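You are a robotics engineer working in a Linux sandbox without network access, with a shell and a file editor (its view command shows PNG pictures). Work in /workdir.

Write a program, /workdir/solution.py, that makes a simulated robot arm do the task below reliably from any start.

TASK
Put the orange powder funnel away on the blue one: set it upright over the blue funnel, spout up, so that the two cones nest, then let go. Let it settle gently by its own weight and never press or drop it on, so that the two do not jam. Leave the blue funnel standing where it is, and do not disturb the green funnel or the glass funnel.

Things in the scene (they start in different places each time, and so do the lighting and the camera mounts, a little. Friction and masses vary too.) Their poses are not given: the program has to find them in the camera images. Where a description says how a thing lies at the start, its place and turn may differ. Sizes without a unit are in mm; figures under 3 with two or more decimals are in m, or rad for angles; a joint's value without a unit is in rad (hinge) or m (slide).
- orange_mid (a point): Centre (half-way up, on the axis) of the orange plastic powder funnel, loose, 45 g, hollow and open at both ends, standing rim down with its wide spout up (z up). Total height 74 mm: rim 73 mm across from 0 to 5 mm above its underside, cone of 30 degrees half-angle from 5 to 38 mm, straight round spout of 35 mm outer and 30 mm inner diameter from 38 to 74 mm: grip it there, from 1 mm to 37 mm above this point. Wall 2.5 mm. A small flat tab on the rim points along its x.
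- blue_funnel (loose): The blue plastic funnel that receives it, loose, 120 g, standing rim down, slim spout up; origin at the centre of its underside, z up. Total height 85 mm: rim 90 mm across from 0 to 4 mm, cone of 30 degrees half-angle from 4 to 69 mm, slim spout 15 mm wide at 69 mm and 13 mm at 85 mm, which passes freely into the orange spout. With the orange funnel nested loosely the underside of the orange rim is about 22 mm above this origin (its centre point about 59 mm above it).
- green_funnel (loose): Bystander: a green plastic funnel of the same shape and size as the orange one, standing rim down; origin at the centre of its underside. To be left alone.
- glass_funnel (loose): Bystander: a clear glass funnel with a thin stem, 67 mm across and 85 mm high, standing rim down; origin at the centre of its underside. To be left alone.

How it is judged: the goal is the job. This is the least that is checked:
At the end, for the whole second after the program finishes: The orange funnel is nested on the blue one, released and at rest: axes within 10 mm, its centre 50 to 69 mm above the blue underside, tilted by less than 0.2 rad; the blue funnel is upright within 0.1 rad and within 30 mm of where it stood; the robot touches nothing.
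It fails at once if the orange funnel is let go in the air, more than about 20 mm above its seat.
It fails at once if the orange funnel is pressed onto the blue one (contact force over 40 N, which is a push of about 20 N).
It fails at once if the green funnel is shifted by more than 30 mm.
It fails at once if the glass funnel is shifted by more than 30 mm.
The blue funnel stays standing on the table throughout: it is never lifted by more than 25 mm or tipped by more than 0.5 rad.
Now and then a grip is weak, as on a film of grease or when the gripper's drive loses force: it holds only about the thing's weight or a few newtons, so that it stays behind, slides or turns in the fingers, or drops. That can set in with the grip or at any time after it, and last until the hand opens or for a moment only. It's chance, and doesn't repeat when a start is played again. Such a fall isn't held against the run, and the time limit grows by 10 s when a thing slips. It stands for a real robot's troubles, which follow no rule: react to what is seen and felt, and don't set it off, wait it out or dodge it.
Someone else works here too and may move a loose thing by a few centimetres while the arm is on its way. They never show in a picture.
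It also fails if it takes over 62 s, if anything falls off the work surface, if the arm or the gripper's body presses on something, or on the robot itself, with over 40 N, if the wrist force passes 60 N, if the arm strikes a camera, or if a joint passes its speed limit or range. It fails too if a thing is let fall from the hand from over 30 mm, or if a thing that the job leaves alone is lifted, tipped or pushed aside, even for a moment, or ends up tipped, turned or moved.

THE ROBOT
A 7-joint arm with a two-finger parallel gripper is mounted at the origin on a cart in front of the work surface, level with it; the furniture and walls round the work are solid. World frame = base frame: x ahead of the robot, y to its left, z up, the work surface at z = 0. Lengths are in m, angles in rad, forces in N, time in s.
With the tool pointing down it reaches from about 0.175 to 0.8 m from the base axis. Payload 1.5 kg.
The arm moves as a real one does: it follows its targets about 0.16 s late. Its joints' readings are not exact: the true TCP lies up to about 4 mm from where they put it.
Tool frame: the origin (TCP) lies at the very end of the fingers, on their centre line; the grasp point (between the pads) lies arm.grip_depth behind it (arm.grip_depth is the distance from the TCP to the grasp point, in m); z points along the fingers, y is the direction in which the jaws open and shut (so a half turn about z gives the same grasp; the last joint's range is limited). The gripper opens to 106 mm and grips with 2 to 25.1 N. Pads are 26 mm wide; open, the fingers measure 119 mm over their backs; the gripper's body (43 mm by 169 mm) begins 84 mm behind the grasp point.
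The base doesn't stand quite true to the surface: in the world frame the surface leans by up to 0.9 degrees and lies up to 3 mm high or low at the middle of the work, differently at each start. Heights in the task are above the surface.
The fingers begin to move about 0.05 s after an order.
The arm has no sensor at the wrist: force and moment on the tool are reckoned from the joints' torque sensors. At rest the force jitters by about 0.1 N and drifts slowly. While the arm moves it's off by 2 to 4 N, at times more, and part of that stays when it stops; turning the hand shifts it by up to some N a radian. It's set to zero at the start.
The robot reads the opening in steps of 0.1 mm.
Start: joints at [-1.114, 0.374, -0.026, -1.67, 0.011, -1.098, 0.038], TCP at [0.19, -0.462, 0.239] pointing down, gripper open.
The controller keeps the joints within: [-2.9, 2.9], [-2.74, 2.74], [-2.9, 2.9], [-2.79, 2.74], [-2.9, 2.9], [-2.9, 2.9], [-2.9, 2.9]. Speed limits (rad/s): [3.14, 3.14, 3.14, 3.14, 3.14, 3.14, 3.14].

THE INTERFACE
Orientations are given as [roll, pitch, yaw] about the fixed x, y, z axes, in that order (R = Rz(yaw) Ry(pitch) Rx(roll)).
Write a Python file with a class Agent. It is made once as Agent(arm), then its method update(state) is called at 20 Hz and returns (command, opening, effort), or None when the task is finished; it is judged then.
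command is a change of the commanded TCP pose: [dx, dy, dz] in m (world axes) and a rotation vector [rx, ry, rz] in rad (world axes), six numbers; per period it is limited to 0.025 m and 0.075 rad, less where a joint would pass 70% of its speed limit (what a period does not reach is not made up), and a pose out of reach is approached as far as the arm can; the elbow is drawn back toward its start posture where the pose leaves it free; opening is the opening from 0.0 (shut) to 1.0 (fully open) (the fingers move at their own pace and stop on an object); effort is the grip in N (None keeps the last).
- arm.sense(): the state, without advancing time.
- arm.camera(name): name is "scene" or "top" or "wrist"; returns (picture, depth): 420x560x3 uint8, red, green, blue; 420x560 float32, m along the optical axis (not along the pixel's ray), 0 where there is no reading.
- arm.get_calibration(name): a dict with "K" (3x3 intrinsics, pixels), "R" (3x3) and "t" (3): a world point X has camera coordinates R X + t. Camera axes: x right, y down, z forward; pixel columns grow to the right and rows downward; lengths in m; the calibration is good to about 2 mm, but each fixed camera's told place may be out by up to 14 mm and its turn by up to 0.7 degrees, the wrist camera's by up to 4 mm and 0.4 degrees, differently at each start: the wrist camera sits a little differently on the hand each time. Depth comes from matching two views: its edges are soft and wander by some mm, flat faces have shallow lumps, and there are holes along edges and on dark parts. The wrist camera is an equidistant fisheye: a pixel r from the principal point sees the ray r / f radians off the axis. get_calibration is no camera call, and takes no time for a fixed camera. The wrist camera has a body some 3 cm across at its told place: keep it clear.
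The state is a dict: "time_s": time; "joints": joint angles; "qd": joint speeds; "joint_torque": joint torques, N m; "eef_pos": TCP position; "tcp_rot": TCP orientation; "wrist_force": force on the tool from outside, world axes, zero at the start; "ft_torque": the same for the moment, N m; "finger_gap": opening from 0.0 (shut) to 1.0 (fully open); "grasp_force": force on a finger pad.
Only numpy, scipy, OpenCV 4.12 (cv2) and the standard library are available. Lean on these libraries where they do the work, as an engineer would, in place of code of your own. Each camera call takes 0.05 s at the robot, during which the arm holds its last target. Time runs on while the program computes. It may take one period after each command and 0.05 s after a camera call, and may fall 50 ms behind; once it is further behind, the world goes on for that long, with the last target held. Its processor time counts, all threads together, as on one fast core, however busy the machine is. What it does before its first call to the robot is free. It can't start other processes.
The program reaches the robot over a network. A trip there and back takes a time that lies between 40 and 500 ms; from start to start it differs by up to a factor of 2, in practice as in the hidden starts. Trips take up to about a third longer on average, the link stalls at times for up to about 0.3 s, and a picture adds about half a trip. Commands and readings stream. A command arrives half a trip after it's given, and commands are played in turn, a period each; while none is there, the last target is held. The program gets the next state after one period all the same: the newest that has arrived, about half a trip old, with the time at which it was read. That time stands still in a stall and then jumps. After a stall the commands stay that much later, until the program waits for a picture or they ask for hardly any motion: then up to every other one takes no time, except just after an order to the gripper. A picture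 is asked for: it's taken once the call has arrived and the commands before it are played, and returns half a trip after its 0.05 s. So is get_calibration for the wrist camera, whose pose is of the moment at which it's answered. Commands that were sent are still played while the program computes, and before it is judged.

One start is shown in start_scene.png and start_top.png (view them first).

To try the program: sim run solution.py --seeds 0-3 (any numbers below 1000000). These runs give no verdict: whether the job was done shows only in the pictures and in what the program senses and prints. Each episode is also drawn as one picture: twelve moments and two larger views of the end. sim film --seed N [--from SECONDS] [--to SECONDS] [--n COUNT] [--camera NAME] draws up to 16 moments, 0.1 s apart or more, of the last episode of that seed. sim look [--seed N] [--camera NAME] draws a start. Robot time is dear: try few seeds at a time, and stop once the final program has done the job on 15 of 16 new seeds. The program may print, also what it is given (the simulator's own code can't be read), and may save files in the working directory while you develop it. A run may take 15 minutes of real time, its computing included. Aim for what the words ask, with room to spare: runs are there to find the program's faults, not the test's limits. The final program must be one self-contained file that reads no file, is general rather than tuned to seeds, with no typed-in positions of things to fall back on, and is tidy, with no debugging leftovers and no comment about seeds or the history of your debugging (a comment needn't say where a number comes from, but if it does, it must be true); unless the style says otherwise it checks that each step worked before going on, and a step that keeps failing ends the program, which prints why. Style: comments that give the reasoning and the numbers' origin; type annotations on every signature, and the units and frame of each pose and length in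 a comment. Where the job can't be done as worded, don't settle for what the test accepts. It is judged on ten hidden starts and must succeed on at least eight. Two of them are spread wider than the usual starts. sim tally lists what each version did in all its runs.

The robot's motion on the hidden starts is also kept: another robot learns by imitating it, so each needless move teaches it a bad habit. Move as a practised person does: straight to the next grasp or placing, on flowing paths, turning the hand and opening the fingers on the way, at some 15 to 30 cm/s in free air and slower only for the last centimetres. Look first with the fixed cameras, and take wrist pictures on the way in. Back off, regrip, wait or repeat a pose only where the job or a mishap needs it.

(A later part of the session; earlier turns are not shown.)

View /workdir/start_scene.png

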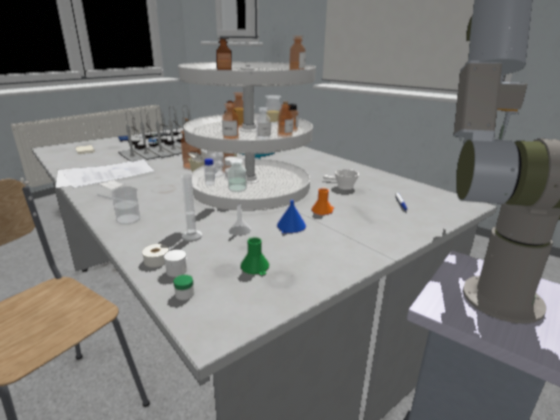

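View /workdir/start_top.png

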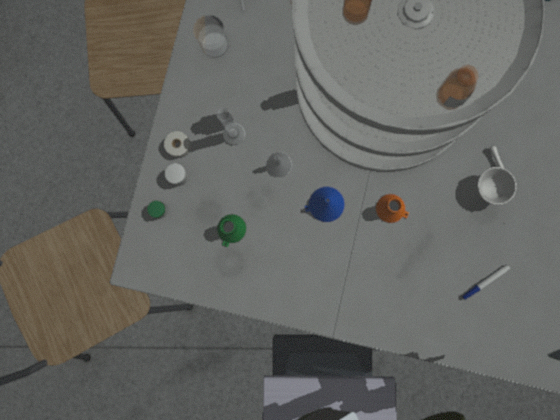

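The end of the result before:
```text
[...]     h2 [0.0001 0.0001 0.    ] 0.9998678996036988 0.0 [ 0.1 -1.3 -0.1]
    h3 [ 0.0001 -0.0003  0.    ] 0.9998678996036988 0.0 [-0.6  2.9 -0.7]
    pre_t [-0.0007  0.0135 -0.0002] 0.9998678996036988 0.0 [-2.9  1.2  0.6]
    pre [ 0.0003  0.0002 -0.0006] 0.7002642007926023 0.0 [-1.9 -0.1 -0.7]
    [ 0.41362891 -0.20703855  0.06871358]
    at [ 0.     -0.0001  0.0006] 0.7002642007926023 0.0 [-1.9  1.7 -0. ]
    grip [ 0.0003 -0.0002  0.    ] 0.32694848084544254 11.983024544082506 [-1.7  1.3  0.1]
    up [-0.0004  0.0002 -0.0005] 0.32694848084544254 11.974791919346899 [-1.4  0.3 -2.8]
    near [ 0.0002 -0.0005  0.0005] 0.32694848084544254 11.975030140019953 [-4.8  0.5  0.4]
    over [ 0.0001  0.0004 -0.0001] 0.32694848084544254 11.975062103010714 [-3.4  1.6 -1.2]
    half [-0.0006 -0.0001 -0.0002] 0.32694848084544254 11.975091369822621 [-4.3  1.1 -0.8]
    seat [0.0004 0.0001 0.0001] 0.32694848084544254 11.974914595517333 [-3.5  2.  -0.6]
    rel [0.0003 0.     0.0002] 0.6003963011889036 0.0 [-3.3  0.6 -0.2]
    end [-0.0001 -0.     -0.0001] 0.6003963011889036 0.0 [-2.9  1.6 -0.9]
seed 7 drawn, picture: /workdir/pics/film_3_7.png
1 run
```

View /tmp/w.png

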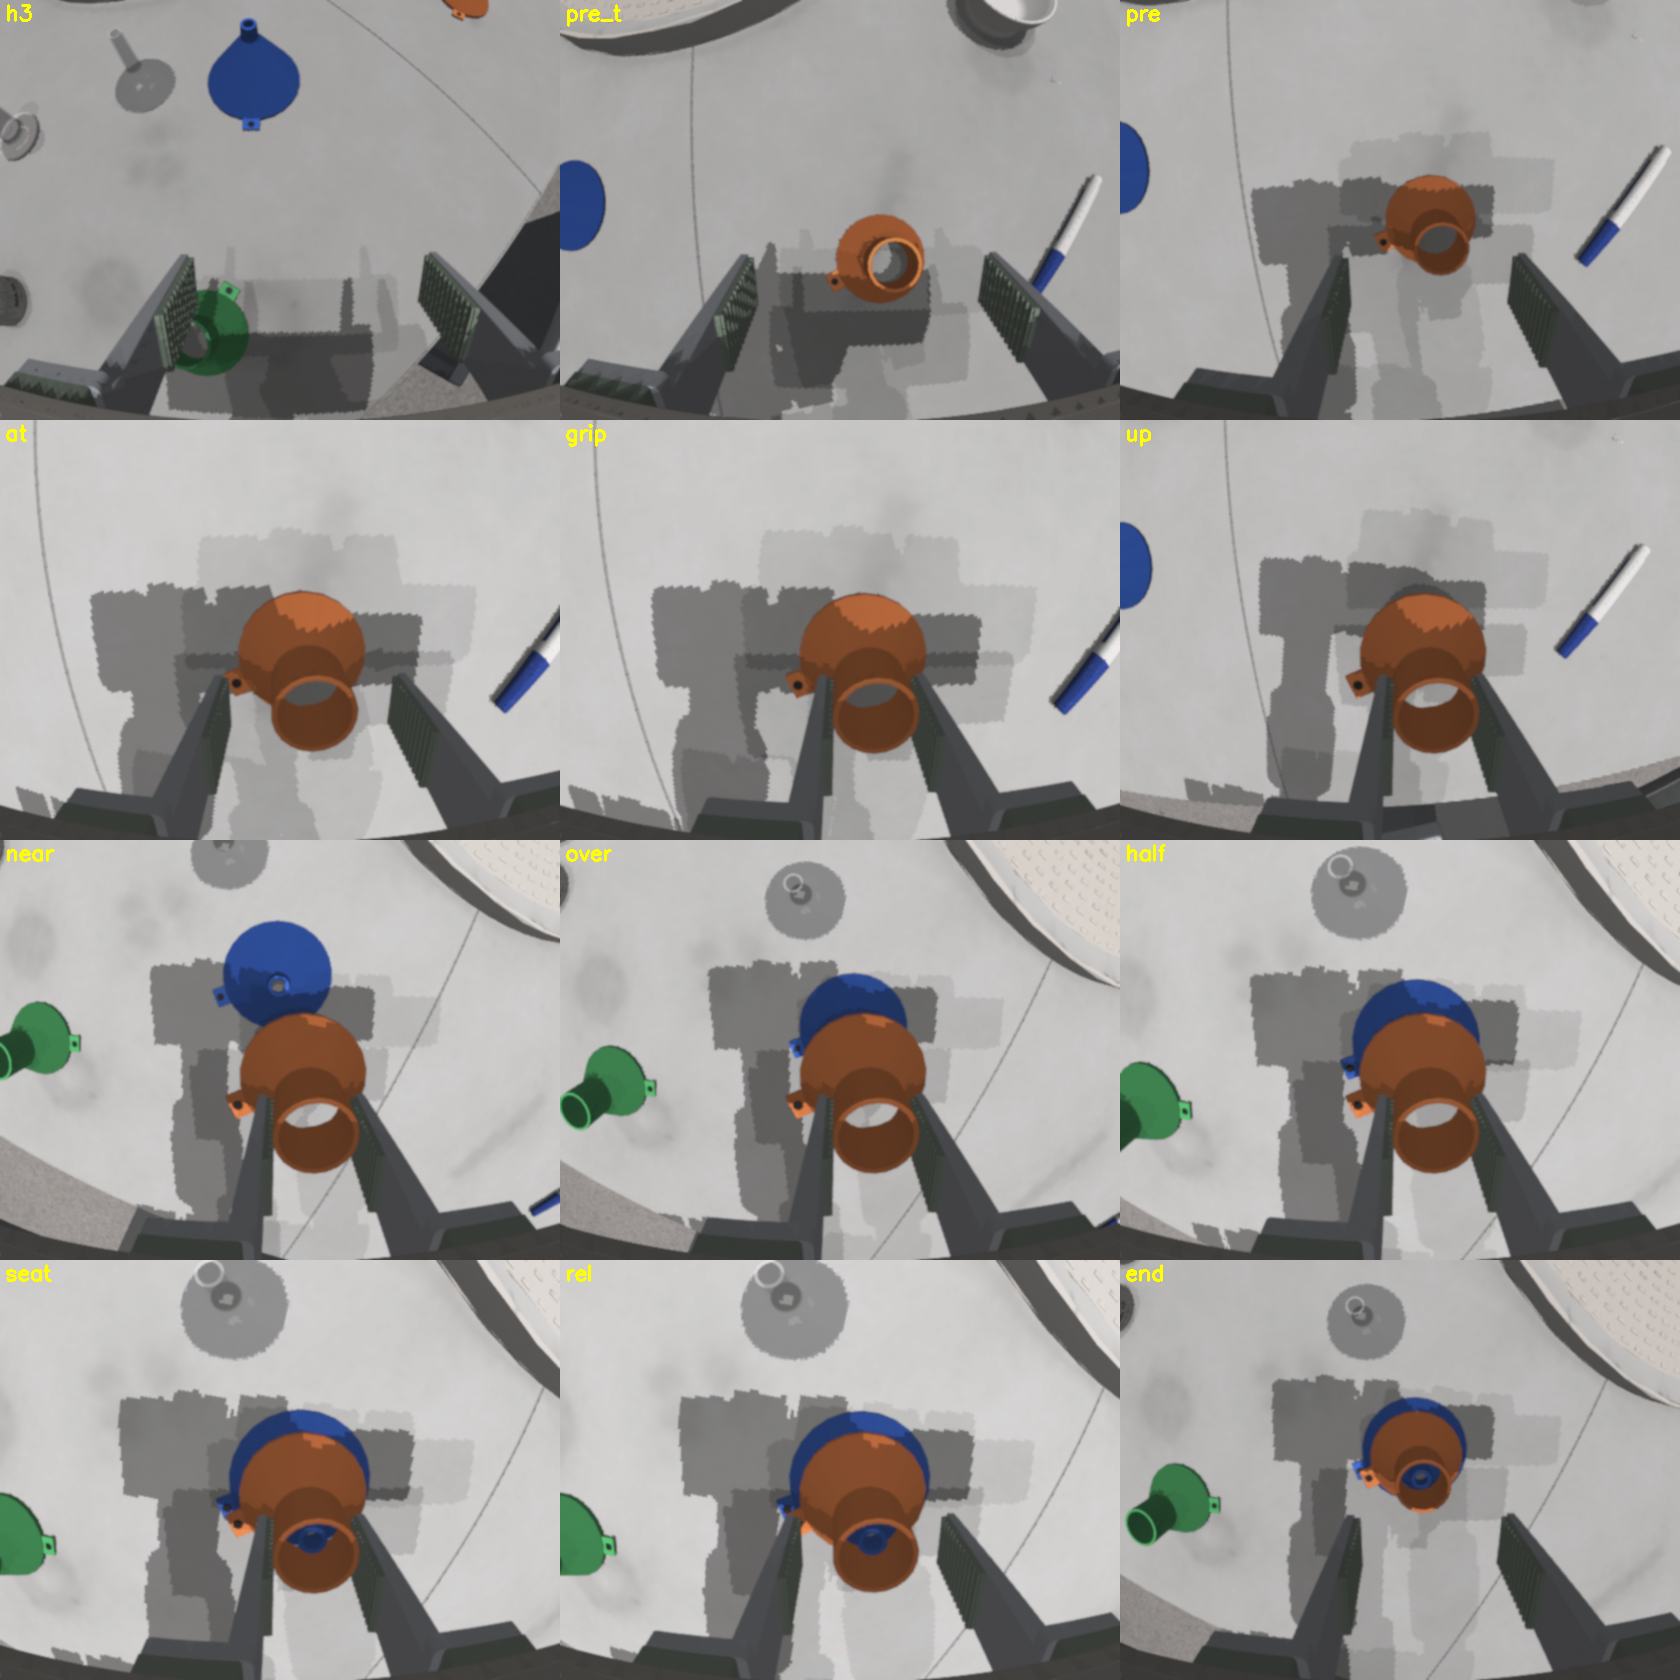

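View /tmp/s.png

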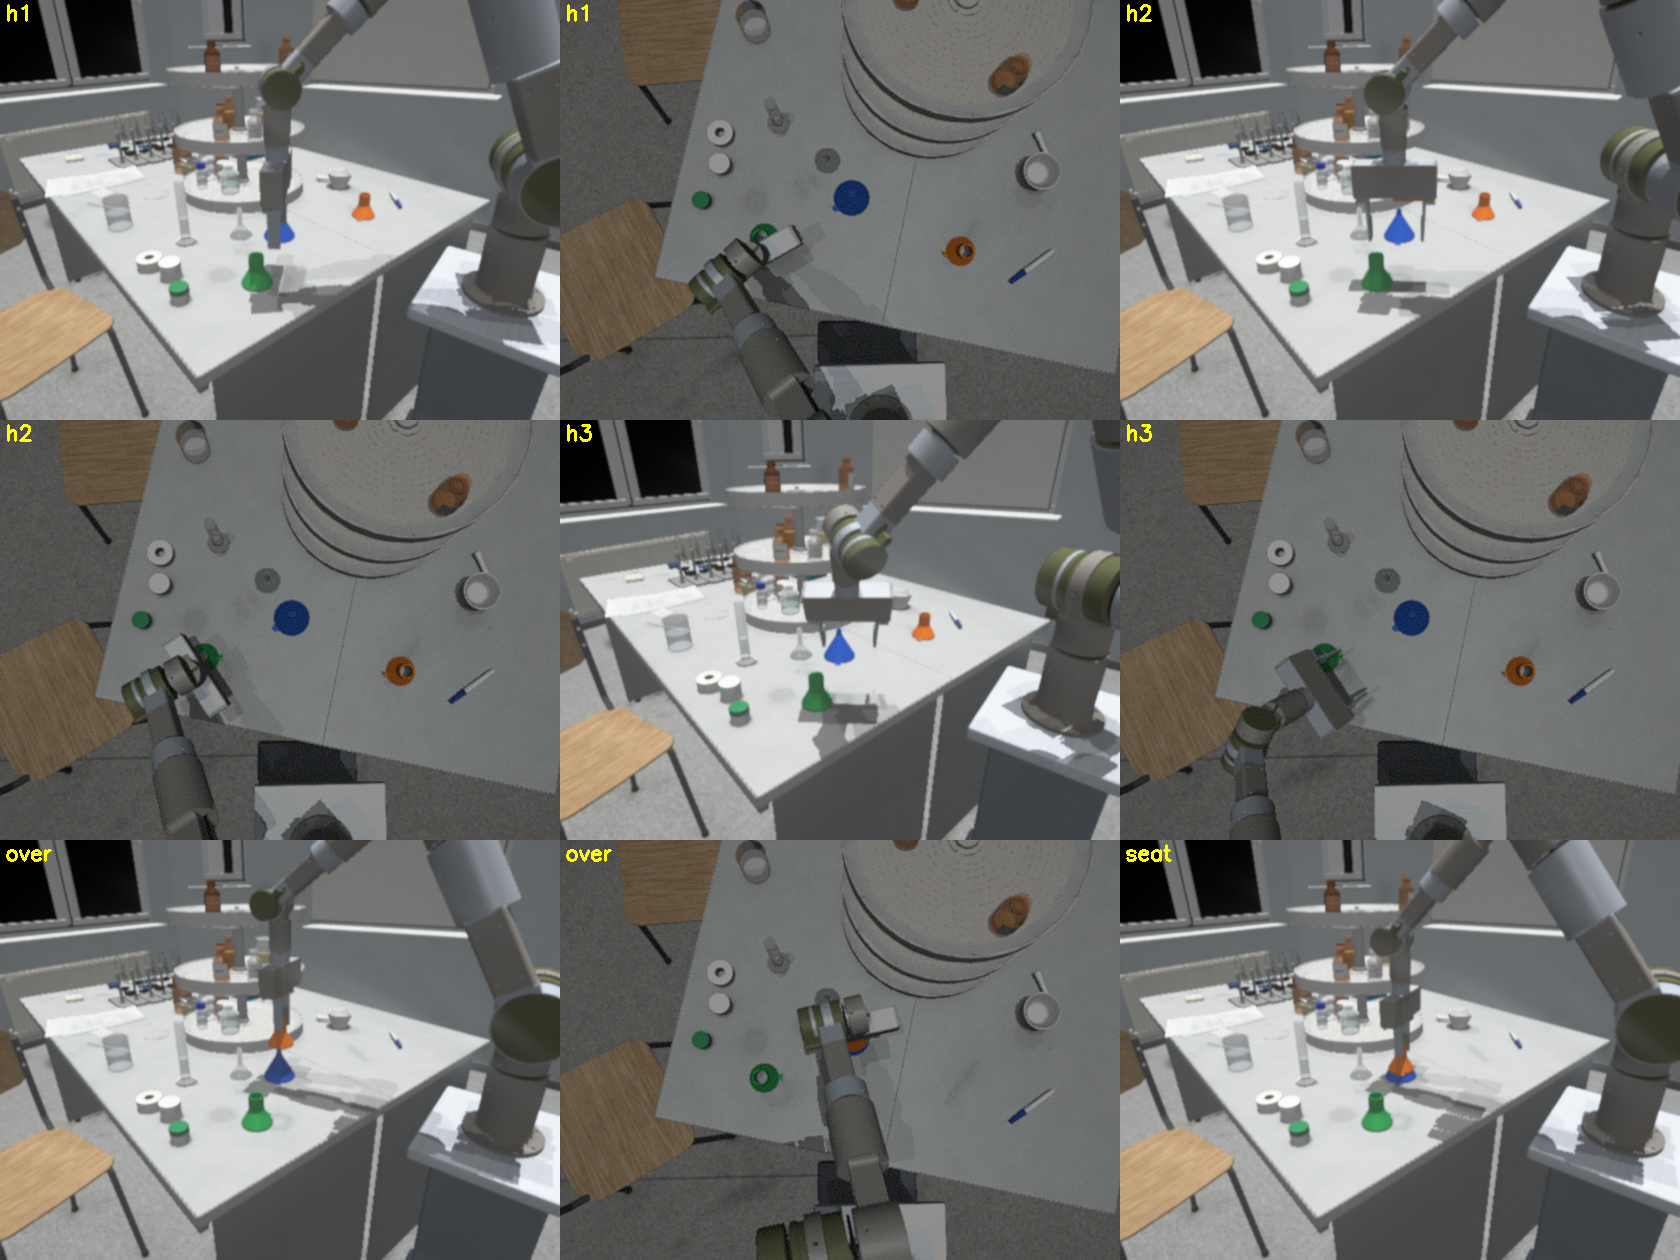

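```bash
cd /workdir; cat > dev/kin.py <<'E'
import pickle,numpy as np,cv2
from scipy.spatial.transform import Rotation as Ro
from scipy.optimize import least_squares
np.set_printoptions(precision=4,suppress=True,linewidth=170)
log,pics=pickle.load(open('data/q.pkl','rb'))
for tag,c,im,d,cal,st,st2 in pics:
    if c=='wrist':
        Rt=Ro.from_euler('xyz',st2['tcp_rot']).as_matrix();C=-cal['R'].T@cal['t']
        print(tag,Rt.T@(C-st2['eef_pos']),Ro.from_matrix(Rt.T@cal['R'].T).as_rotvec(),st2['eef_pos']-st['eef_pos'],st['joints'])
Q=np.array([l['joints'] for l in log])[::3];P=np.array([l['eef_pos'] for l in log])[::3];RR=Ro.from_euler('xyz',[l['tcp_rot'] for l in log][::3])
import itertools
def fk(x,sg):
    R=Ro.identity(len(Q));p=np.zeros((len(Q),3))
    for i in range(7):
        a=np.array([0,0,1.]) if i%2==0 else np.array([0,1.,0])
        R=R*Ro.from_rotvec(np.outer(Q[:,i]*sg[i],a)); p=p+R.apply(x[3*i:3*i+3])
    return p,R
best=[]
for sg in itertools.product([1,-1],repeat=7):
    _,R=fk(np.zeros(21),sg);D=R.inv()*RR;best.append(((D*D[0].inv()).magnitude().max(),sg,D[0].as_rotvec()))
best.sort(key=lambda b:b[0]);print(best[:3]);sg=best[0][1]
r=least_squares(lambda x:np.r_[(fk(x,sg)[0]-P).ravel(),1e-4*x],np.zeros(21));print(r.x.reshape(7,3),abs(r.fun).max())
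for l in log[:110:3]: print(round(l['time_s'],2),l['joints'],l['eef_pos']-l['cp'],np.round(l['wrist_force'],1))
# hand envelope
img=np.zeros((900,1600,3),np.uint8);img[::100]=60;img[:,::100]=60
for tag,c,im,dp,cal,st,st2 in pics:
    if tag not in('h1','h2','h3','over'):continue
    K,R,t=cal['K'],cal['R'],cal['t'];v,u=np.mgrid[:420,:560];x=(u-K[0,2])/K[0,0];y=(v-K[1,2])/K[1,1]
    if c=='wrist': r=np.hypot(x,y);k=np.tan(r)/r;x=x*k;y=y*k
    X=((np.dstack([x*dp,y*dp,dp])-t)@R)[dp>0];X=X[X[:,2]>.1]
    L=(X-st['eef_pos'])@Ro.from_euler('xyz',st['tcp_rot']).as_matrix();L=L[(abs(L[:,0])<.15)&(abs(L[:,1])<.15)&(L[:,2]>-.399)&(L[:,2]<.049)]
    col={'wrist':(0,255,0),'top':(0,0,255),'scene':(255,200,0)}[c]
    for a in (0,1): img[(800+L[:,2]*2000).astype(int),(400+800*a+L[:,a]*2000).astype(int)]=col
cv2.imwrite('/tmp/m.png',cv2.dilate(img,np.ones((2,2))))
E
python3 dev/kin.py
```

View /tmp/m.png

```text
start [ 0.0767 -0.0151 -0.1529] [-0.2249 -0.2258  1.5584] [ 0. -0.  0.] [-1.1134  0.3808 -0.0251 -1.6768  0.0128 -1.0984  0.0378]
h1 [ 0.0767 -0.0151 -0.1529] [-0.2249 -0.2258  1.5584] [-0.  0. -0.] [ 0.38    0.4319  0.2644 -1.9414 -0.1617 -0.774   0.2362]
h3 [ 0.0767 -0.0151 -0.1529] [-0.2249 -0.2257  1.5583] [ 0. -0.  0.] [ 1.1313  0.6527 -0.4555 -1.8742 -0.3157 -0.7839  1.9856]
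pre_t [ 0.0767 -0.0151 -0.153 ] [-0.2249 -0.2258  1.5584] [ 0.0006  0.0005 -0.0003] [-0.5781  0.2631  0.242  -2.3064 -0.236  -0.2327  0.1878]
pre [ 0.0767 -0.0151 -0.1529] [-0.2249 -0.2258  1.5584] [-0.001  -0.0002  0.0011] [-0.6048  0.3999  0.2818 -1.9881 -0.1549 -0.7608  0.0686]
at [ 0.0767 -0.0151 -0.153 ] [-0.2249 -0.2257  1.5584] [ 0.0002 -0.0002 -0.    ] [-0.5029  0.5691  0.121  -2.0186 -0.1232 -0.5624  0.0031]
grip [ 0.0767 -0.0151 -0.1529] [-0.2249 -0.2258  1.5584] [-0.  0.  0.] [-0.468   0.5787  0.0745 -2.002  -0.0771 -0.5645 -0.0405]
up [ 0.0767 -0.0151 -0.153 ] [-0.2249 -0.2258  1.5584] [ 0.0002 -0.0001  0.0003] [-0.4526  0.3925  0.0524 -1.9086 -0.0266 -0.8429 -0.0864]
near [ 0.0767 -0.0151 -0.1529] [-0.2249 -0.2258  1.5584] [ 0.0001  0.0003 -0.    ] [-0.0063  0.4471  0.1619 -1.8066 -0.0903 -0.8942 -0.0025]
over [ 0.0767 -0.0152 -0.153 ] [-0.2249 -0.2257  1.5583] [ 0.0002  0.     -0.    ] [ 0.0474  0.5303  0.1374 -1.6788 -0.0862 -0.9384  0.0167]
half [ 0.0767 -0.0152 -0.1529] [-0.2249 -0.2258  1.5583] [-0.0002 -0.0001 -0.0002] [ 0.0828  0.6077  0.0865 -1.71   -0.0672 -0.8274 -0.0008]
seat [ 0.0767 -0.0151 -0.1529] [-0.2249 -0.2258  1.5584] [-0.  0. -0.] [ 0.1102  0.657   0.0465 -1.715  -0.0409 -0.7705 -0.0235]
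rel [ 0.0768 -0.0151 -0.153 ] [-0.2249 -0.2257  1.5584] [-0.0001  0.      0.    ] [ 0.1178  0.6595  0.0355 -1.7103 -0.0312 -0.7711 -0.0318]
end [ 0.0767 -0.0152 -0.153 ] [-0.2249 -0.2257  1.5583] [ 0.0002 -0.0002  0.0005] [ 0.1191  0.5405  0.0334 -1.6382 -0.0205 -0.9647 -0.0407]
[(np.float64(8.505775727106306e-16), (1, 1, 1, -1, 1, -1, 1), array([-0.    , -0.    ,  3.1416])), (np.float64(0.9303737512174661), (1, -1, -1, 1, 1, 1, 1), array([-0.0457, -0.0333, -3.0944])), (np.float64(0.9696793659616587), (1, 1, -1, -1, 1, -1, 1), array([ 0.002 ,  0.0278, -3.0945]))]
[[ 0.      0.0485  0.2866]
 [-0.      0.0485  0.2333]
 [ 0.     -0.0372  0.2333]
 [-0.     -0.0372  0.1863]
 [ 0.     -0.0233  0.1863]
 [-0.     -0.0233  0.1568]
 [-0.      0.      0.1568]] 2.866199893179859e-05
0.0 [-1.1135  0.3806 -0.0251 -1.6767  0.0128 -1.0984  0.0378] [0. 0. 0.] [0. 0. 0.]
1.18 [-1.1134  0.3807 -0.0251 -1.6768  0.0128 -1.0985  0.0378] [-0.0003 -0.0009  0.0002] [0.3 1.9 0.3]
1.32 [-1.1134  0.3807 -0.0251 -1.6768  0.0128 -1.0985  0.0378] [-0.0027 -0.0066  0.0011] [0.3 1.9 0.4]
1.48 [-1.1128  0.3785 -0.0252 -1.6769  0.0123 -1.0974  0.037 ] [-0.008  -0.0204  0.0043] [-0.6  1.9  0.3]
1.62 [-1.1051  0.3676 -0.0253 -1.687   0.0107 -1.0906  0.0323] [-0.0153 -0.0398  0.01  ] [-0.7 -0.7  0.3]
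1.76 [-1.0891  0.3513 -0.0225 -1.7132  0.0091 -1.0782  0.0236] [-0.0241 -0.0614  0.0144] [-0.6 -2.3  0.8]
1.92 [-1.0553  0.3217 -0.0156 -1.7647  0.0064 -1.0542  0.0081] [-0.0312 -0.08    0.0179] [-1. -1. -1.]
2.07 [-1.007   0.2841 -0.0047 -1.8316  0.0028 -1.0235 -0.0088] [-0.0378 -0.0967  0.0208] [-1.3  0.4 -0.4]
2.23 [-0.937   0.2374  0.0137 -1.9144 -0.0019 -0.9855 -0.0231] [-0.0414 -0.1064  0.0227] [-2.2 -1.9 -0.4]
2.38 [-0.8534  0.192   0.0398 -1.9957 -0.0069 -0.9473 -0.0276] [-0.0434 -0.1125  0.024 ] [-0.1  1.  -1. ]
2.52 [-0.7616  0.1542  0.073  -2.0669 -0.0116 -0.9119 -0.0206] [-0.0442 -0.1153  0.0247] [-1.4  1.6 -0. ]
2.67 [-0.6496  0.1243  0.1185 -2.1316 -0.0171 -0.8751  0.0017] [-0.0403 -0.1063  0.0234] [-1.5  0.   1.4]
2.82 [-0.5478  0.1122  0.1621 -2.1717 -0.0234 -0.846   0.0307] [-0.0366 -0.0973  0.022 ] [-1.1  0.5  0.1]
2.97 [-0.4459  0.1128  0.2048 -2.1948 -0.0326 -0.8205  0.0641] [-0.0299 -0.081   0.02  ] [-3.1  0.9 -0.5]
3.12 [-0.3515  0.1266  0.2395 -2.2013 -0.0447 -0.8003  0.0955] [-0.0213 -0.0595  0.0167] [-2.4  0.5 -0.4]
3.27 [-0.2821  0.1438  0.2579 -2.1998 -0.0553 -0.7887  0.1162] [-0.0158 -0.041   0.0129] [-2.2  0.6 -0.9]
3.42 [-0.2253  0.161   0.264  -2.1905 -0.0639 -0.781   0.1289] [-0.0084 -0.023   0.01  ] [-2.8  1.1 -0.5]
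3.58 [-0.1829  0.1756  0.2582 -2.1798 -0.0678 -0.7773  0.1336] [-0.0027 -0.0099  0.0078] [-4.5  2.1 -0.8]
3.73 [-0.1562  0.1852  0.2415 -2.1717 -0.068  -0.7763  0.1323] [-0.0017 -0.0134  0.0078] [-4.8  0.2 -1.3]
3.87 [-0.1368  0.1906  0.2227 -2.166  -0.0647 -0.7764  0.1281] [-0.0053 -0.0387  0.0116] [-4.1  0.3 -1.6]
4.02 [-0.1074  0.1975  0.21   -2.1614 -0.0633 -0.7738  0.1301] [-0.0112 -0.0767  0.0175] [-2.5  0.4 -0.9]
4.17 [-0.0516  0.2118  0.2135 -2.1555 -0.0687 -0.7662  0.1493] [-0.0162 -0.1091  0.0227] [-4.6 -1.2  0.1]
4.32 [ 0.0316  0.2401  0.236  -2.14   -0.0862 -0.756   0.1842] [-0.0175 -0.1214  0.0246] [-5.7  0.7  1.3]
4.47 [ 0.1335  0.2877  0.2683 -2.1035 -0.1156 -0.7501  0.2246] [-0.0145 -0.1056  0.022 ] [-1.5  1.4 -0.8]
4.62 [ 0.223   0.3417  0.2946 -2.0524 -0.1465 -0.7522  0.2515] [-0.0092 -0.0723  0.0165] [-3.3  1.6  1.3]
4.77 [ 0.2883  0.3872  0.3078 -2.0037 -0.1687 -0.7607  0.2616] [-0.0044 -0.0363  0.0102] [-5.2  0.6  0.6]
4.92 [ 0.3326  0.4174  0.3077 -1.9679 -0.1784 -0.7689  0.2605] [-0.0016 -0.0119  0.006 ] [-3.4 -0.1 -0.6]
6.13 [ 0.3801  0.4319  0.2644 -1.9413 -0.1617 -0.774   0.2363] [-0. -0. -0.] [-4.7  0.3  0.8]
6.3 [ 0.3805  0.432   0.2638 -1.9412 -0.1613 -0.774   0.2358] [ 0.     -0.0001  0.0001] [-4.8  0.3  0.9]
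6.43 [ 0.3879  0.4334  0.2541 -1.9384 -0.156  -0.774   0.2327] [ 0.     -0.0002  0.0003] [-4.7  0.4  1.3]
6.61 [ 0.4058  0.4371  0.2313 -1.9318 -0.1437 -0.7742  0.2417] [ 0.     -0.0004  0.0006] [-3.6  0.1  2.9]
6.75 [ 0.4266  0.4419  0.2046 -1.9239 -0.1293 -0.7746  0.2774] [ 0.     -0.0006  0.0009] [-3.5  0.4  0.3]
6.9 [ 0.4551  0.4492  0.1685 -1.9129 -0.1092 -0.7756  0.3501] [ 0.     -0.0008  0.0012] [-3.   1.2  0.4]
7.04 [ 0.4874  0.4584  0.1273 -1.9001 -0.0855 -0.7772  0.4522] [-0.0001 -0.0008  0.0014] [-3.7  1.1  0.2]
7.21 [ 0.5285  0.4711  0.0746 -1.8833 -0.0536 -0.7799  0.6006] [-0.0001 -0.0008  0.0014] [-3.2  2.2  1.4]
7.36 [ 0.5677  0.4847  0.0235 -1.8666 -0.0207 -0.7835  0.7578] [-0.0002 -0.0007  0.0014] [-2.2  1.7  0.6]
7.49 [ 0.6018  0.4975 -0.0215 -1.8518  0.01   -0.7873  0.9052] [-0.0002 -0.0005  0.0013] [-2.6  0.1  1.5]
```

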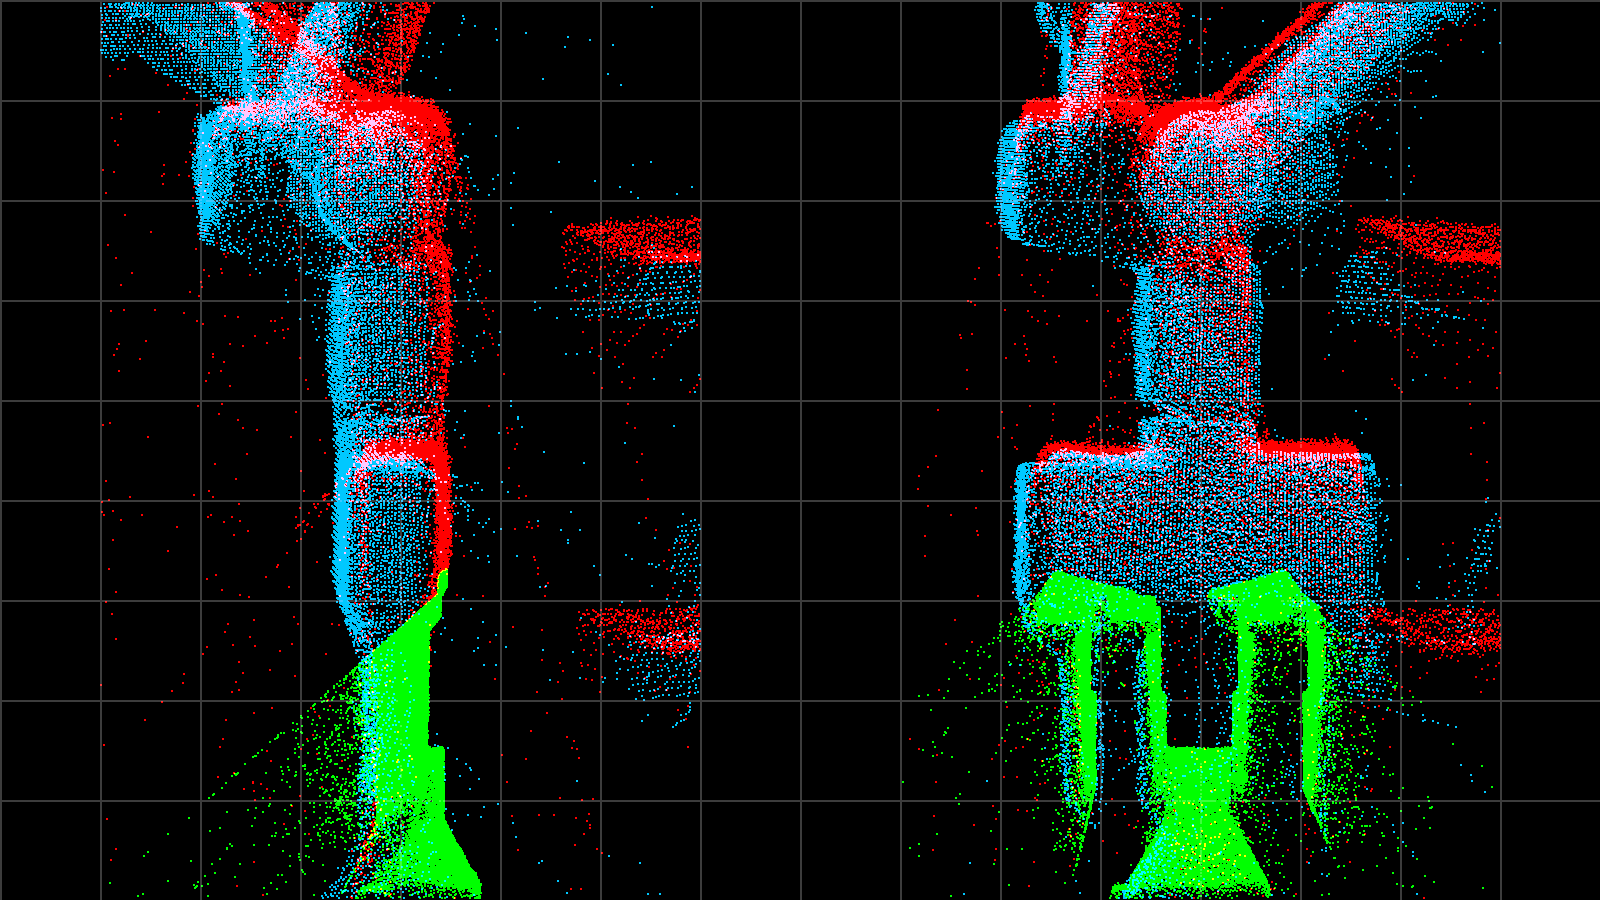

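```bash
cd /workdir; cat > dev/fit.py <<'E'
import pickle,numpy as np,cv2,time
from scipy.spatial.transform import Rotation as Ro
from scipy.optimize import least_squares
np.set_printoptions(precision=4,suppress=True,linewidth=170)
log,pics=pickle.load(open('data/q.pkl','rb'))
for l in log[125:205:3]: print(round(l['time_s'],2),l['joints'],np.round(l['qd'],1))
OR=np.array([[36.5,0],[36.5,5],[17.5,38],[17.5,74]])/1e3;BL=np.array([[45,0],[45,4],[7.5,69],[6.5,85]])/1e3
def res(X,C,o,a,pr):
    D=X-o;z=D@a;rad=D-z[:,None]*a;r=np.linalg.norm(rad,axis=1);q=np.c_[r,z]
    e=np.diff(pr,axis=0);w=q[:,None]-pr[:-1];s=np.clip((w*e).sum(2)/(e*e).sum(1),0,1);dv=w-s[...,None]*e;dd=np.linalg.norm(dv,axis=2);k=dd.argmin(1);i=np.arange(len(X))
    n=np.c_[e[:,1],-e[:,0]]/np.linalg.norm(e,axis=1)[:,None];n=n[k]
    sd=dd[i,k]*np.sign((dv[i,k]*n).sum(1))
    N=rad/r[:,None]*n[:,:1]+n[:,1:]*a
    return sd+0.0025*(((C-X)*N).sum(1)<0),q
img=np.zeros((1200,1800,3),np.uint8);j=0
for tag,c,im,dp,cal,st,st2 in pics:
    if tag in('h1','h2','h3') and c!='wrist':continue
    K,R,t=cal['K'],cal['R'],cal['t'];v,u=np.mgrid[:420,:560];x=(u-K[0,2])/K[0,0];y=(v-K[1,2])/K[1,1]
    if c=='wrist': r=np.hypot(x,y);k=np.tan(r)/r;x=x*k;y=y*k
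    P=((np.dstack([x*dp,y*dp,dp])-t)@R);C=-R.T@t;h=cv2.cvtColor(im,cv2.COLOR_RGB2HSV)
    T=P[::4,::4][(dp>0)[::4,::4]];T=T[abs(T[:,2])<.03];A=np.c_[T[:,:2],np.ones(len(T))];k=np.ones(len(T),bool)
    for tol in(.01,.005,.003): pl=np.linalg.lstsq(A[k],T[k,2])[0];k=abs(A@pl-T[:,2])<tol
    print(tag,c,'plane',pl)
    for nm,lo,hi,pr in(('o',5,20,OR),('b',100,125,BL)):
        m=((h[...,0]>=lo)&(h[...,0]<=hi)&(h[...,1]>110)&(P[...,2]<.2)|(dp==0)&(h[...,0]>=lo)&(h[...,0]<=hi)&(h[...,1]>110)).astype(np.uint8)
        n,l,s,_=cv2.connectedComponentsWithStats(m)
        if n<2:continue
        m=cv2.erode((l==1+s[1:,4].argmax()).astype(np.uint8),np.ones((5,5) if c=='wrist' else (3,3)))>0;X=P[m&(dp>0)]
        if len(X)<100:continue
        hs=np.median(h[m],0);X=X[::max(1,len(X)//700)];o=np.median(X,0)-[0,0,.03];t0=time.time()
        ax=lambda p:np.r_[p,1]/np.linalg.norm(np.r_[p,1])
        r3=least_squares(lambda p:res(X,C,p,ax(-pl[:2]),pr)[0],o,loss='cauchy',f_scale=.0015,x_scale=.01)
        r5=least_squares(lambda p:res(X,C,p[:3],ax(p[3:]),pr)[0],np.r_[r3.x,0,0],loss='cauchy',f_scale=.001,x_scale=[.01]*3+[.2]*2)
        print('    ',nm,hs,r3.x,'h=%.4f'%(r3.x[2]-pl@np.r_[r3.x[:2],1]),r5.x,'inl %.2f'%np.mean(abs(r5.fun)<.002),'%.0fms'%((time.time()-t0)*1e3), r3.x-st2['eef_pos'] if nm=='o' else '')
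        if c=='wrist' and tag in('pre_t','pre','near','over','seat','end'):
            q=res(X,C,r3.x,ax(-pl[:2]),pr)[1];f=lambda q:np.c_[j%6*300+q[:,0]*6000,j//6*600+560-q[:,1]*6000].astype(np.int32)
            cv2.polylines(img,[f(pr)],False,(0,255,0))
            for p in f(q):cv2.circle(img,tuple(map(int,p)),1,(255,255,255))
            j+=1
cv2.imwrite('/tmp/m.png',img)
E
python3 dev/fit.py
```

View /tmp/m.png

```text
8.35 [ 0.702   0.5429 -0.1604 -1.8054  0.1153 -0.8028  1.4741] [-0.   0.   0.  -0.  -0.   0.   0.1]
9.11 [ 0.6935  0.539  -0.1499 -1.8086  0.107  -0.8017  1.4901] [-0. -0.  0. -0. -0.  0. -0.]
9.26 [ 0.6935  0.5389 -0.1497 -1.809   0.105  -0.8014  1.4924] [ 0.  -0.  -0.  -0.  -0.1  0.   0.1]
9.42 [ 0.7294  0.5394 -0.175  -1.8154  0.0622 -0.7945  1.5404] [ 0.5  0.  -0.4 -0.1 -0.6  0.1  0.6]
9.56 [ 0.8471  0.5549 -0.2562 -1.8308 -0.0486 -0.7828  1.6673] [ 1.1  0.2 -0.7 -0.1 -1.   0.1  1.1]
9.71 [ 1.0075  0.5998 -0.3673 -1.8518 -0.188  -0.7781  1.8326] [ 0.9  0.3 -0.7 -0.1 -0.8  0.   1. ]
9.86 [ 1.1075  0.6415 -0.4367 -1.8662 -0.2743 -0.7789  1.9385] [ 0.4  0.2 -0.3 -0.1 -0.3 -0.   0.4]
11.11 [ 1.1317  0.6527 -0.4556 -1.8742 -0.3159 -0.7839  1.9857] [-0. -0. -0.  0.  0. -0. -0.]
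11.27 [ 1.1316  0.6527 -0.4551 -1.8747 -0.3171 -0.7841  1.9864] [-0. -0.  0. -0. -0. -0.  0.]
11.37 [ 1.1303  0.6519 -0.4524 -1.8777 -0.3202 -0.7825  1.9867] [-0.  -0.   0.  -0.1 -0.   0.1 -0. ]
11.37 [ 1.1303  0.6519 -0.4524 -1.8777 -0.3202 -0.7825  1.9867] [-0.  -0.   0.  -0.1 -0.   0.1 -0. ]
11.71 [ 1.1097  0.6278 -0.4538 -1.92   -0.3429 -0.7414  1.962 ] [-0. -0.  0. -0. -0.  0. -0.]
11.86 [ 1.1052  0.6227 -0.4537 -1.9321 -0.3501 -0.7236  1.9497] [-0.1 -0.1 -0.  -0.2 -0.1  0.3 -0.2]
12.01 [ 1.0756  0.594  -0.4672 -1.9911 -0.3782 -0.66    1.8989] [-0.3 -0.2 -0.1 -0.5 -0.2  0.6 -0.5]
12.16 [ 1.0174  0.552  -0.4871 -2.0753 -0.4227 -0.557   1.8065] [-0.5 -0.3 -0.1 -0.6 -0.3  0.8 -0.8]
12.31 [ 0.9146  0.5035 -0.5056 -2.1653 -0.4767 -0.4311  1.6659] [-0.9 -0.3 -0.1 -0.6 -0.4  0.9 -1.1]
12.47 [ 0.7292  0.4462 -0.4943 -2.2457 -0.5289 -0.2999  1.4538] [-1.5 -0.4  0.3 -0.4 -0.3  0.7 -1.6]
12.6 [ 0.4926  0.3901 -0.4175 -2.293  -0.555  -0.2203  1.2316] [-2.  -0.4  0.9 -0.3 -0.1  0.4 -1.7]
12.76 [ 0.1581  0.3249 -0.2401 -2.3276 -0.5542 -0.1812  0.9675] [-2.2 -0.4  1.3 -0.2  0.2  0.1 -1.6]
12.91 [-0.1639  0.2796 -0.0283 -2.3438 -0.4992 -0.1815  0.7146] [-2.  -0.2  1.4 -0.   0.6 -0.1 -1.7]
13.05 [-0.4066  0.259   0.1398 -2.3442 -0.4126 -0.1994  0.4926] [-1.3 -0.1  0.9  0.   0.6 -0.2 -1.4]
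13.93 [-0.5741  0.2654  0.2388 -2.3039 -0.2298 -0.2329  0.1818] [ 0.  0. -0.  0.  0.  0. -0.]
14.07 [-0.5737  0.2656  0.2382 -2.3034 -0.2285 -0.2331  0.1804] [ 0.  0. -0.  0.  0. -0. -0.]
14.21 [-0.5741  0.2689  0.2385 -2.2885 -0.2116 -0.2629  0.1622] [-0.1  0.1  0.1  0.3  0.2 -0.5 -0.2]
14.37 [-0.5951  0.2963  0.2643 -2.2005 -0.1785 -0.4226  0.1188] [-0.1  0.3  0.2  0.8  0.2 -1.4 -0.3]
14.97 [-0.6018  0.4029  0.2786 -1.9771 -0.1528 -0.7808  0.0649] [ 0.  0. -0.  0.  0. -0. -0.]
15.12 [-0.6014  0.403   0.278  -1.9763 -0.1525 -0.7818  0.0644] [ 0.  0. -0.  0.  0. -0. -0.]
start scene plane [ 0.0041  0.0101 -0.0091]
     o [ 11. 190. 217.] [ 0.3983 -0.177  -0.0205] h=-0.0113 [ 0.3983 -0.1771 -0.0205  0.0001 -0.0001] inl 0.23 40ms [ 0.2087  0.2814 -0.253 ]
     b [112. 177. 189.] [ 0.5465  0.0628 -0.0085] h=-0.0023 [ 0.5465  0.0633 -0.0087 -0.0056 -0.0358] inl 0.74 19ms 
start wrist plane [ 0.0038  0.0172 -0.0001]
     o [ 11. 171. 184.] [ 0.4174 -0.2045 -0.0017] h=0.0004 [ 0.4167 -0.2053 -0.0028  0.014  -0.0061] inl 0.91 27ms [ 0.2278  0.254  -0.2342]
     b [113. 167. 155.] [ 0.315  -0.3686  0.0014] h=0.0066 [ 0.3146 -0.3688  0.0025  0.0043 -0.0167] inl 0.65 22ms 
start top plane [ 0.0167  0.0131 -0.007 ]
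     o [ 14. 217. 102.] [ 0.4245 -0.1928 -0.0045] h=-0.0020 [ 0.4297 -0.1998 -0.0045  0.0006  0.0009] inl 0.24 13ms [ 0.235   0.2657 -0.237 ]
     b [110. 205.  88.] [0.5633 0.0614 0.0043] h=0.0012 [ 0.5638  0.0612  0.0045 -0.042  -0.005 ] inl 0.74 23ms 
h1 wrist plane [ 0.0022  0.0083 -0.0004]
     b [111. 177. 138.] [0.5561 0.0595 0.0003] h=-0.0009 [0.5562 0.0593 0.0006 0.0102 0.0072] inl 0.97 23ms 
h3 wrist plane [ 0.0017  0.0113 -0.001 ]
     o [ 11. 172. 153.] [ 0.4185 -0.2039 -0.0069] h=-0.0044 [ 0.4182 -0.203  -0.0086 -0.0518 -0.0364] inl 0.89 22ms [-0.0016 -0.4036 -0.147 ]
     b [111. 179. 123.] [0.5563 0.0599 0.0006] h=-0.0000 [ 0.5563  0.0599  0.0006 -0.0009 -0.0125] inl 0.99 20ms 
pre_t wrist plane [ 0.0003  0.0147 -0.0009]
     o [ 11. 171. 141.] [ 0.4191 -0.2046 -0.0039] h=-0.0001 [ 0.4194 -0.2044 -0.0042 -0.0083 -0.0181] inl 0.94 25ms [-0.0053 -0.0185 -0.1337]
     b [111. 179. 126.] [0.5549 0.062  0.0008] h=0.0006 [ 0.5549  0.0621  0.0009 -0.0169 -0.0154] inl 0.97 23ms 
pre wrist plane [-0.0487  0.0304  0.025 ]
     o [ 11. 169. 107.] [ 0.4098 -0.2053 -0.0016] h=-0.0003 [ 0.4099 -0.2052 -0.0017  0.045  -0.0311] inl 0.98 32ms [-0.0157 -0.0058 -0.1309]
     b [111. 178. 133.] [ 0.544  0.061 -0.001] h=-0.0013 [ 0.5434  0.0608 -0.0016 -0.0233 -0.0105] inl 0.97 21ms 
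at wrist plane [ 0.0015  0.0127 -0.001 ]
     o [ 11. 169. 118.] [ 0.4323 -0.2078  0.0002] h=0.0032 [ 0.4323 -0.2078  0.0002  0.0004  0.0004] inl 0.10 16ms [ 0.0187 -0.0007 -0.0454]
     b [113. 165. 128.] [ 0.3244 -0.367  -0.0004] h=0.0048 [ 0.3277 -0.3658 -0.0118 -0.2563 -0.232 ] inl 0.83 52ms 
grip wrist plane [ 0.0002  0.0133 -0.0003]
     o [ 11. 169. 117.] [ 0.4175 -0.2073 -0.0031] h=-0.0002 [ 0.4178 -0.2072 -0.0034 -0.005  -0.0142] inl 0.98 25ms [ 0.0036  0.     -0.0487]
     b [113. 165. 125.] [ 0.3241 -0.3671  0.    ] h=0.0051 [ 0.3278 -0.3658 -0.0113 -0.2205 -0.2138] inl 0.86 92ms 
up wrist plane [0.0004 0.0133 0.0011]
     o [ 11. 169. 111.] [ 0.4307 -0.205   0.1034] h=0.1049 [ 0.4281 -0.2069  0.1034 -0.4287 -0.4293] inl 0.14 22ms [ 0.0175  0.0018 -0.0511]
     b [111. 179. 141.] [0.554  0.0592 0.0015] h=-0.0006 [ 0.554   0.0592  0.0014 -0.0108 -0.0085] inl 0.97 22ms 
near wrist plane [ 0.0009  0.011  -0.0003]
     o [ 11. 169. 121.] [0.5245 0.039  0.1111] h=0.1105 [ 0.5191  0.0378  0.104  -0.2796 -0.4661] inl 0.21 30ms [ 0.0172  0.0056 -0.0443]
     b [111. 177. 148.] [0.5553 0.0594 0.0004] h=-0.0005 [ 0.5554  0.0594  0.0004 -0.0044 -0.0102] inl 1.00 32ms 
over wrist plane [ 0.0014  0.0108 -0.0001]
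     o [ 11. 169. 117.] [0.5643 0.0596 0.1061] h=0.1047 [0.5643 0.0596 0.1061 0.0005 0.0006] inl 0.09 18ms [ 0.0171  0.0054 -0.044 ]
     b [111. 173. 100.] [0.5553 0.0588 0.002 ] h=0.0007 [0.5552 0.0588 0.0021 0.0056 0.0011] inl 0.99 23ms 
over scene plane [ 0.0045  0.0112 -0.0095]
     o [ 11. 169. 148.] [0.5349 0.0748 0.0815] h=0.0878 [ 0.5448  0.0556  0.0983 -2.8843  0.3049] inl 0.36 16ms [-0.0123  0.0205 -0.0684]
     b [112.  145.5 117. ] [ 0.5455  0.0646 -0.0126] h=-0.0062 [ 0.5456  0.0651 -0.0128 -0.039  -0.0488] inl 0.74 28ms 
over top plane [ 0.0162  0.0129 -0.0067]
     o [ 13. 221.  93.] [0.5174 0.0388 0.0818] h=0.0796 [ 0.5174  0.0392  0.0818 -0.      0.1639] inl 0.29 9ms [-0.0298 -0.0155 -0.0681]
half wrist plane [ 0.      0.01   -0.0003]
     o [ 11. 168. 120.] [0.5635 0.059  0.0551] h=0.0547 [ 0.5635  0.0592  0.0551 -0.0398 -0.2155] inl 0.13 20ms [ 0.0169  0.0052 -0.0447]
     b [111. 173. 103.] [ 0.555   0.0587 -0.0003] h=-0.0006 [ 0.5549  0.0585  0.      0.0219 -0.0064] inl 0.98 60ms 
seat wrist plane [0.0001 0.0101 0.    ]
     o [ 11. 168. 123.] [0.5596 0.0552 0.0203] h=0.0197 [0.5596 0.0552 0.0203 0.     0.    ] inl 0.15 19ms [ 0.0124  0.0013 -0.0526]
     b [111. 173. 105.] [ 0.5522  0.0567 -0.0001] h=-0.0007 [ 0.5525  0.0568 -0.0001  0.0308  0.0002] inl 0.98 34ms 
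seat scene plane [ 0.0042  0.0113 -0.0095]
     o [ 11. 171. 149.] [0.5264 0.0773 0.005 ] h=0.0114 [0.5268 0.0777 0.005  0.1089 0.1252] inl 0.15 9ms [-0.0211  0.0233 -0.068 ]
     b [112. 153. 127.] [ 0.5438  0.0621 -0.0111] h=-0.0046 [ 0.5441  0.0616 -0.0114  0.0463 -0.0747] inl 0.71 37ms 
rel wrist plane [ 0.0009  0.0101 -0.0001]
     o [ 11. 168. 124.] [0.544  0.0479 0.0382] h=0.0373 [ 0.5442  0.0478  0.0383  0.018  -0.0384] inl 0.31 17ms [-0.0038 -0.0061 -0.035 ]
     b [111. 173. 106.] [0.5521 0.0567 0.0002] h=-0.0007 [0.5522 0.0567 0.0003 0.007  0.0013] inl 0.98 58ms 
end wrist plane [0.001  0.0103 0.0009]
     o [ 11. 169. 113.] [0.5637 0.0611 0.0237] h=0.0216 [ 0.5586  0.0578  0.0235 -0.5924 -0.0008] inl 0.29 23ms [ 0.0167  0.0072 -0.1359]
     b [111. 174.  94.] [0.5512 0.0566 0.0023] h=0.0002 [0.5516 0.057  0.0024 0.0443 0.0383] inl 0.98 37ms 
end scene plane [ 0.0043  0.0109 -0.0095]
     o [ 11. 172. 151.] [0.5242 0.0704 0.0034] h=0.0098 [ 0.524   0.0701  0.0034 -0.1555 -0.057 ] inl 0.13 16ms [-0.0229  0.0164 -0.1565]
     b [112. 155. 135.] [ 0.541   0.065  -0.0172] h=-0.0108 [ 0.5389  0.0653 -0.0219 -0.1189 -0.4693] inl 0.72 23ms
```

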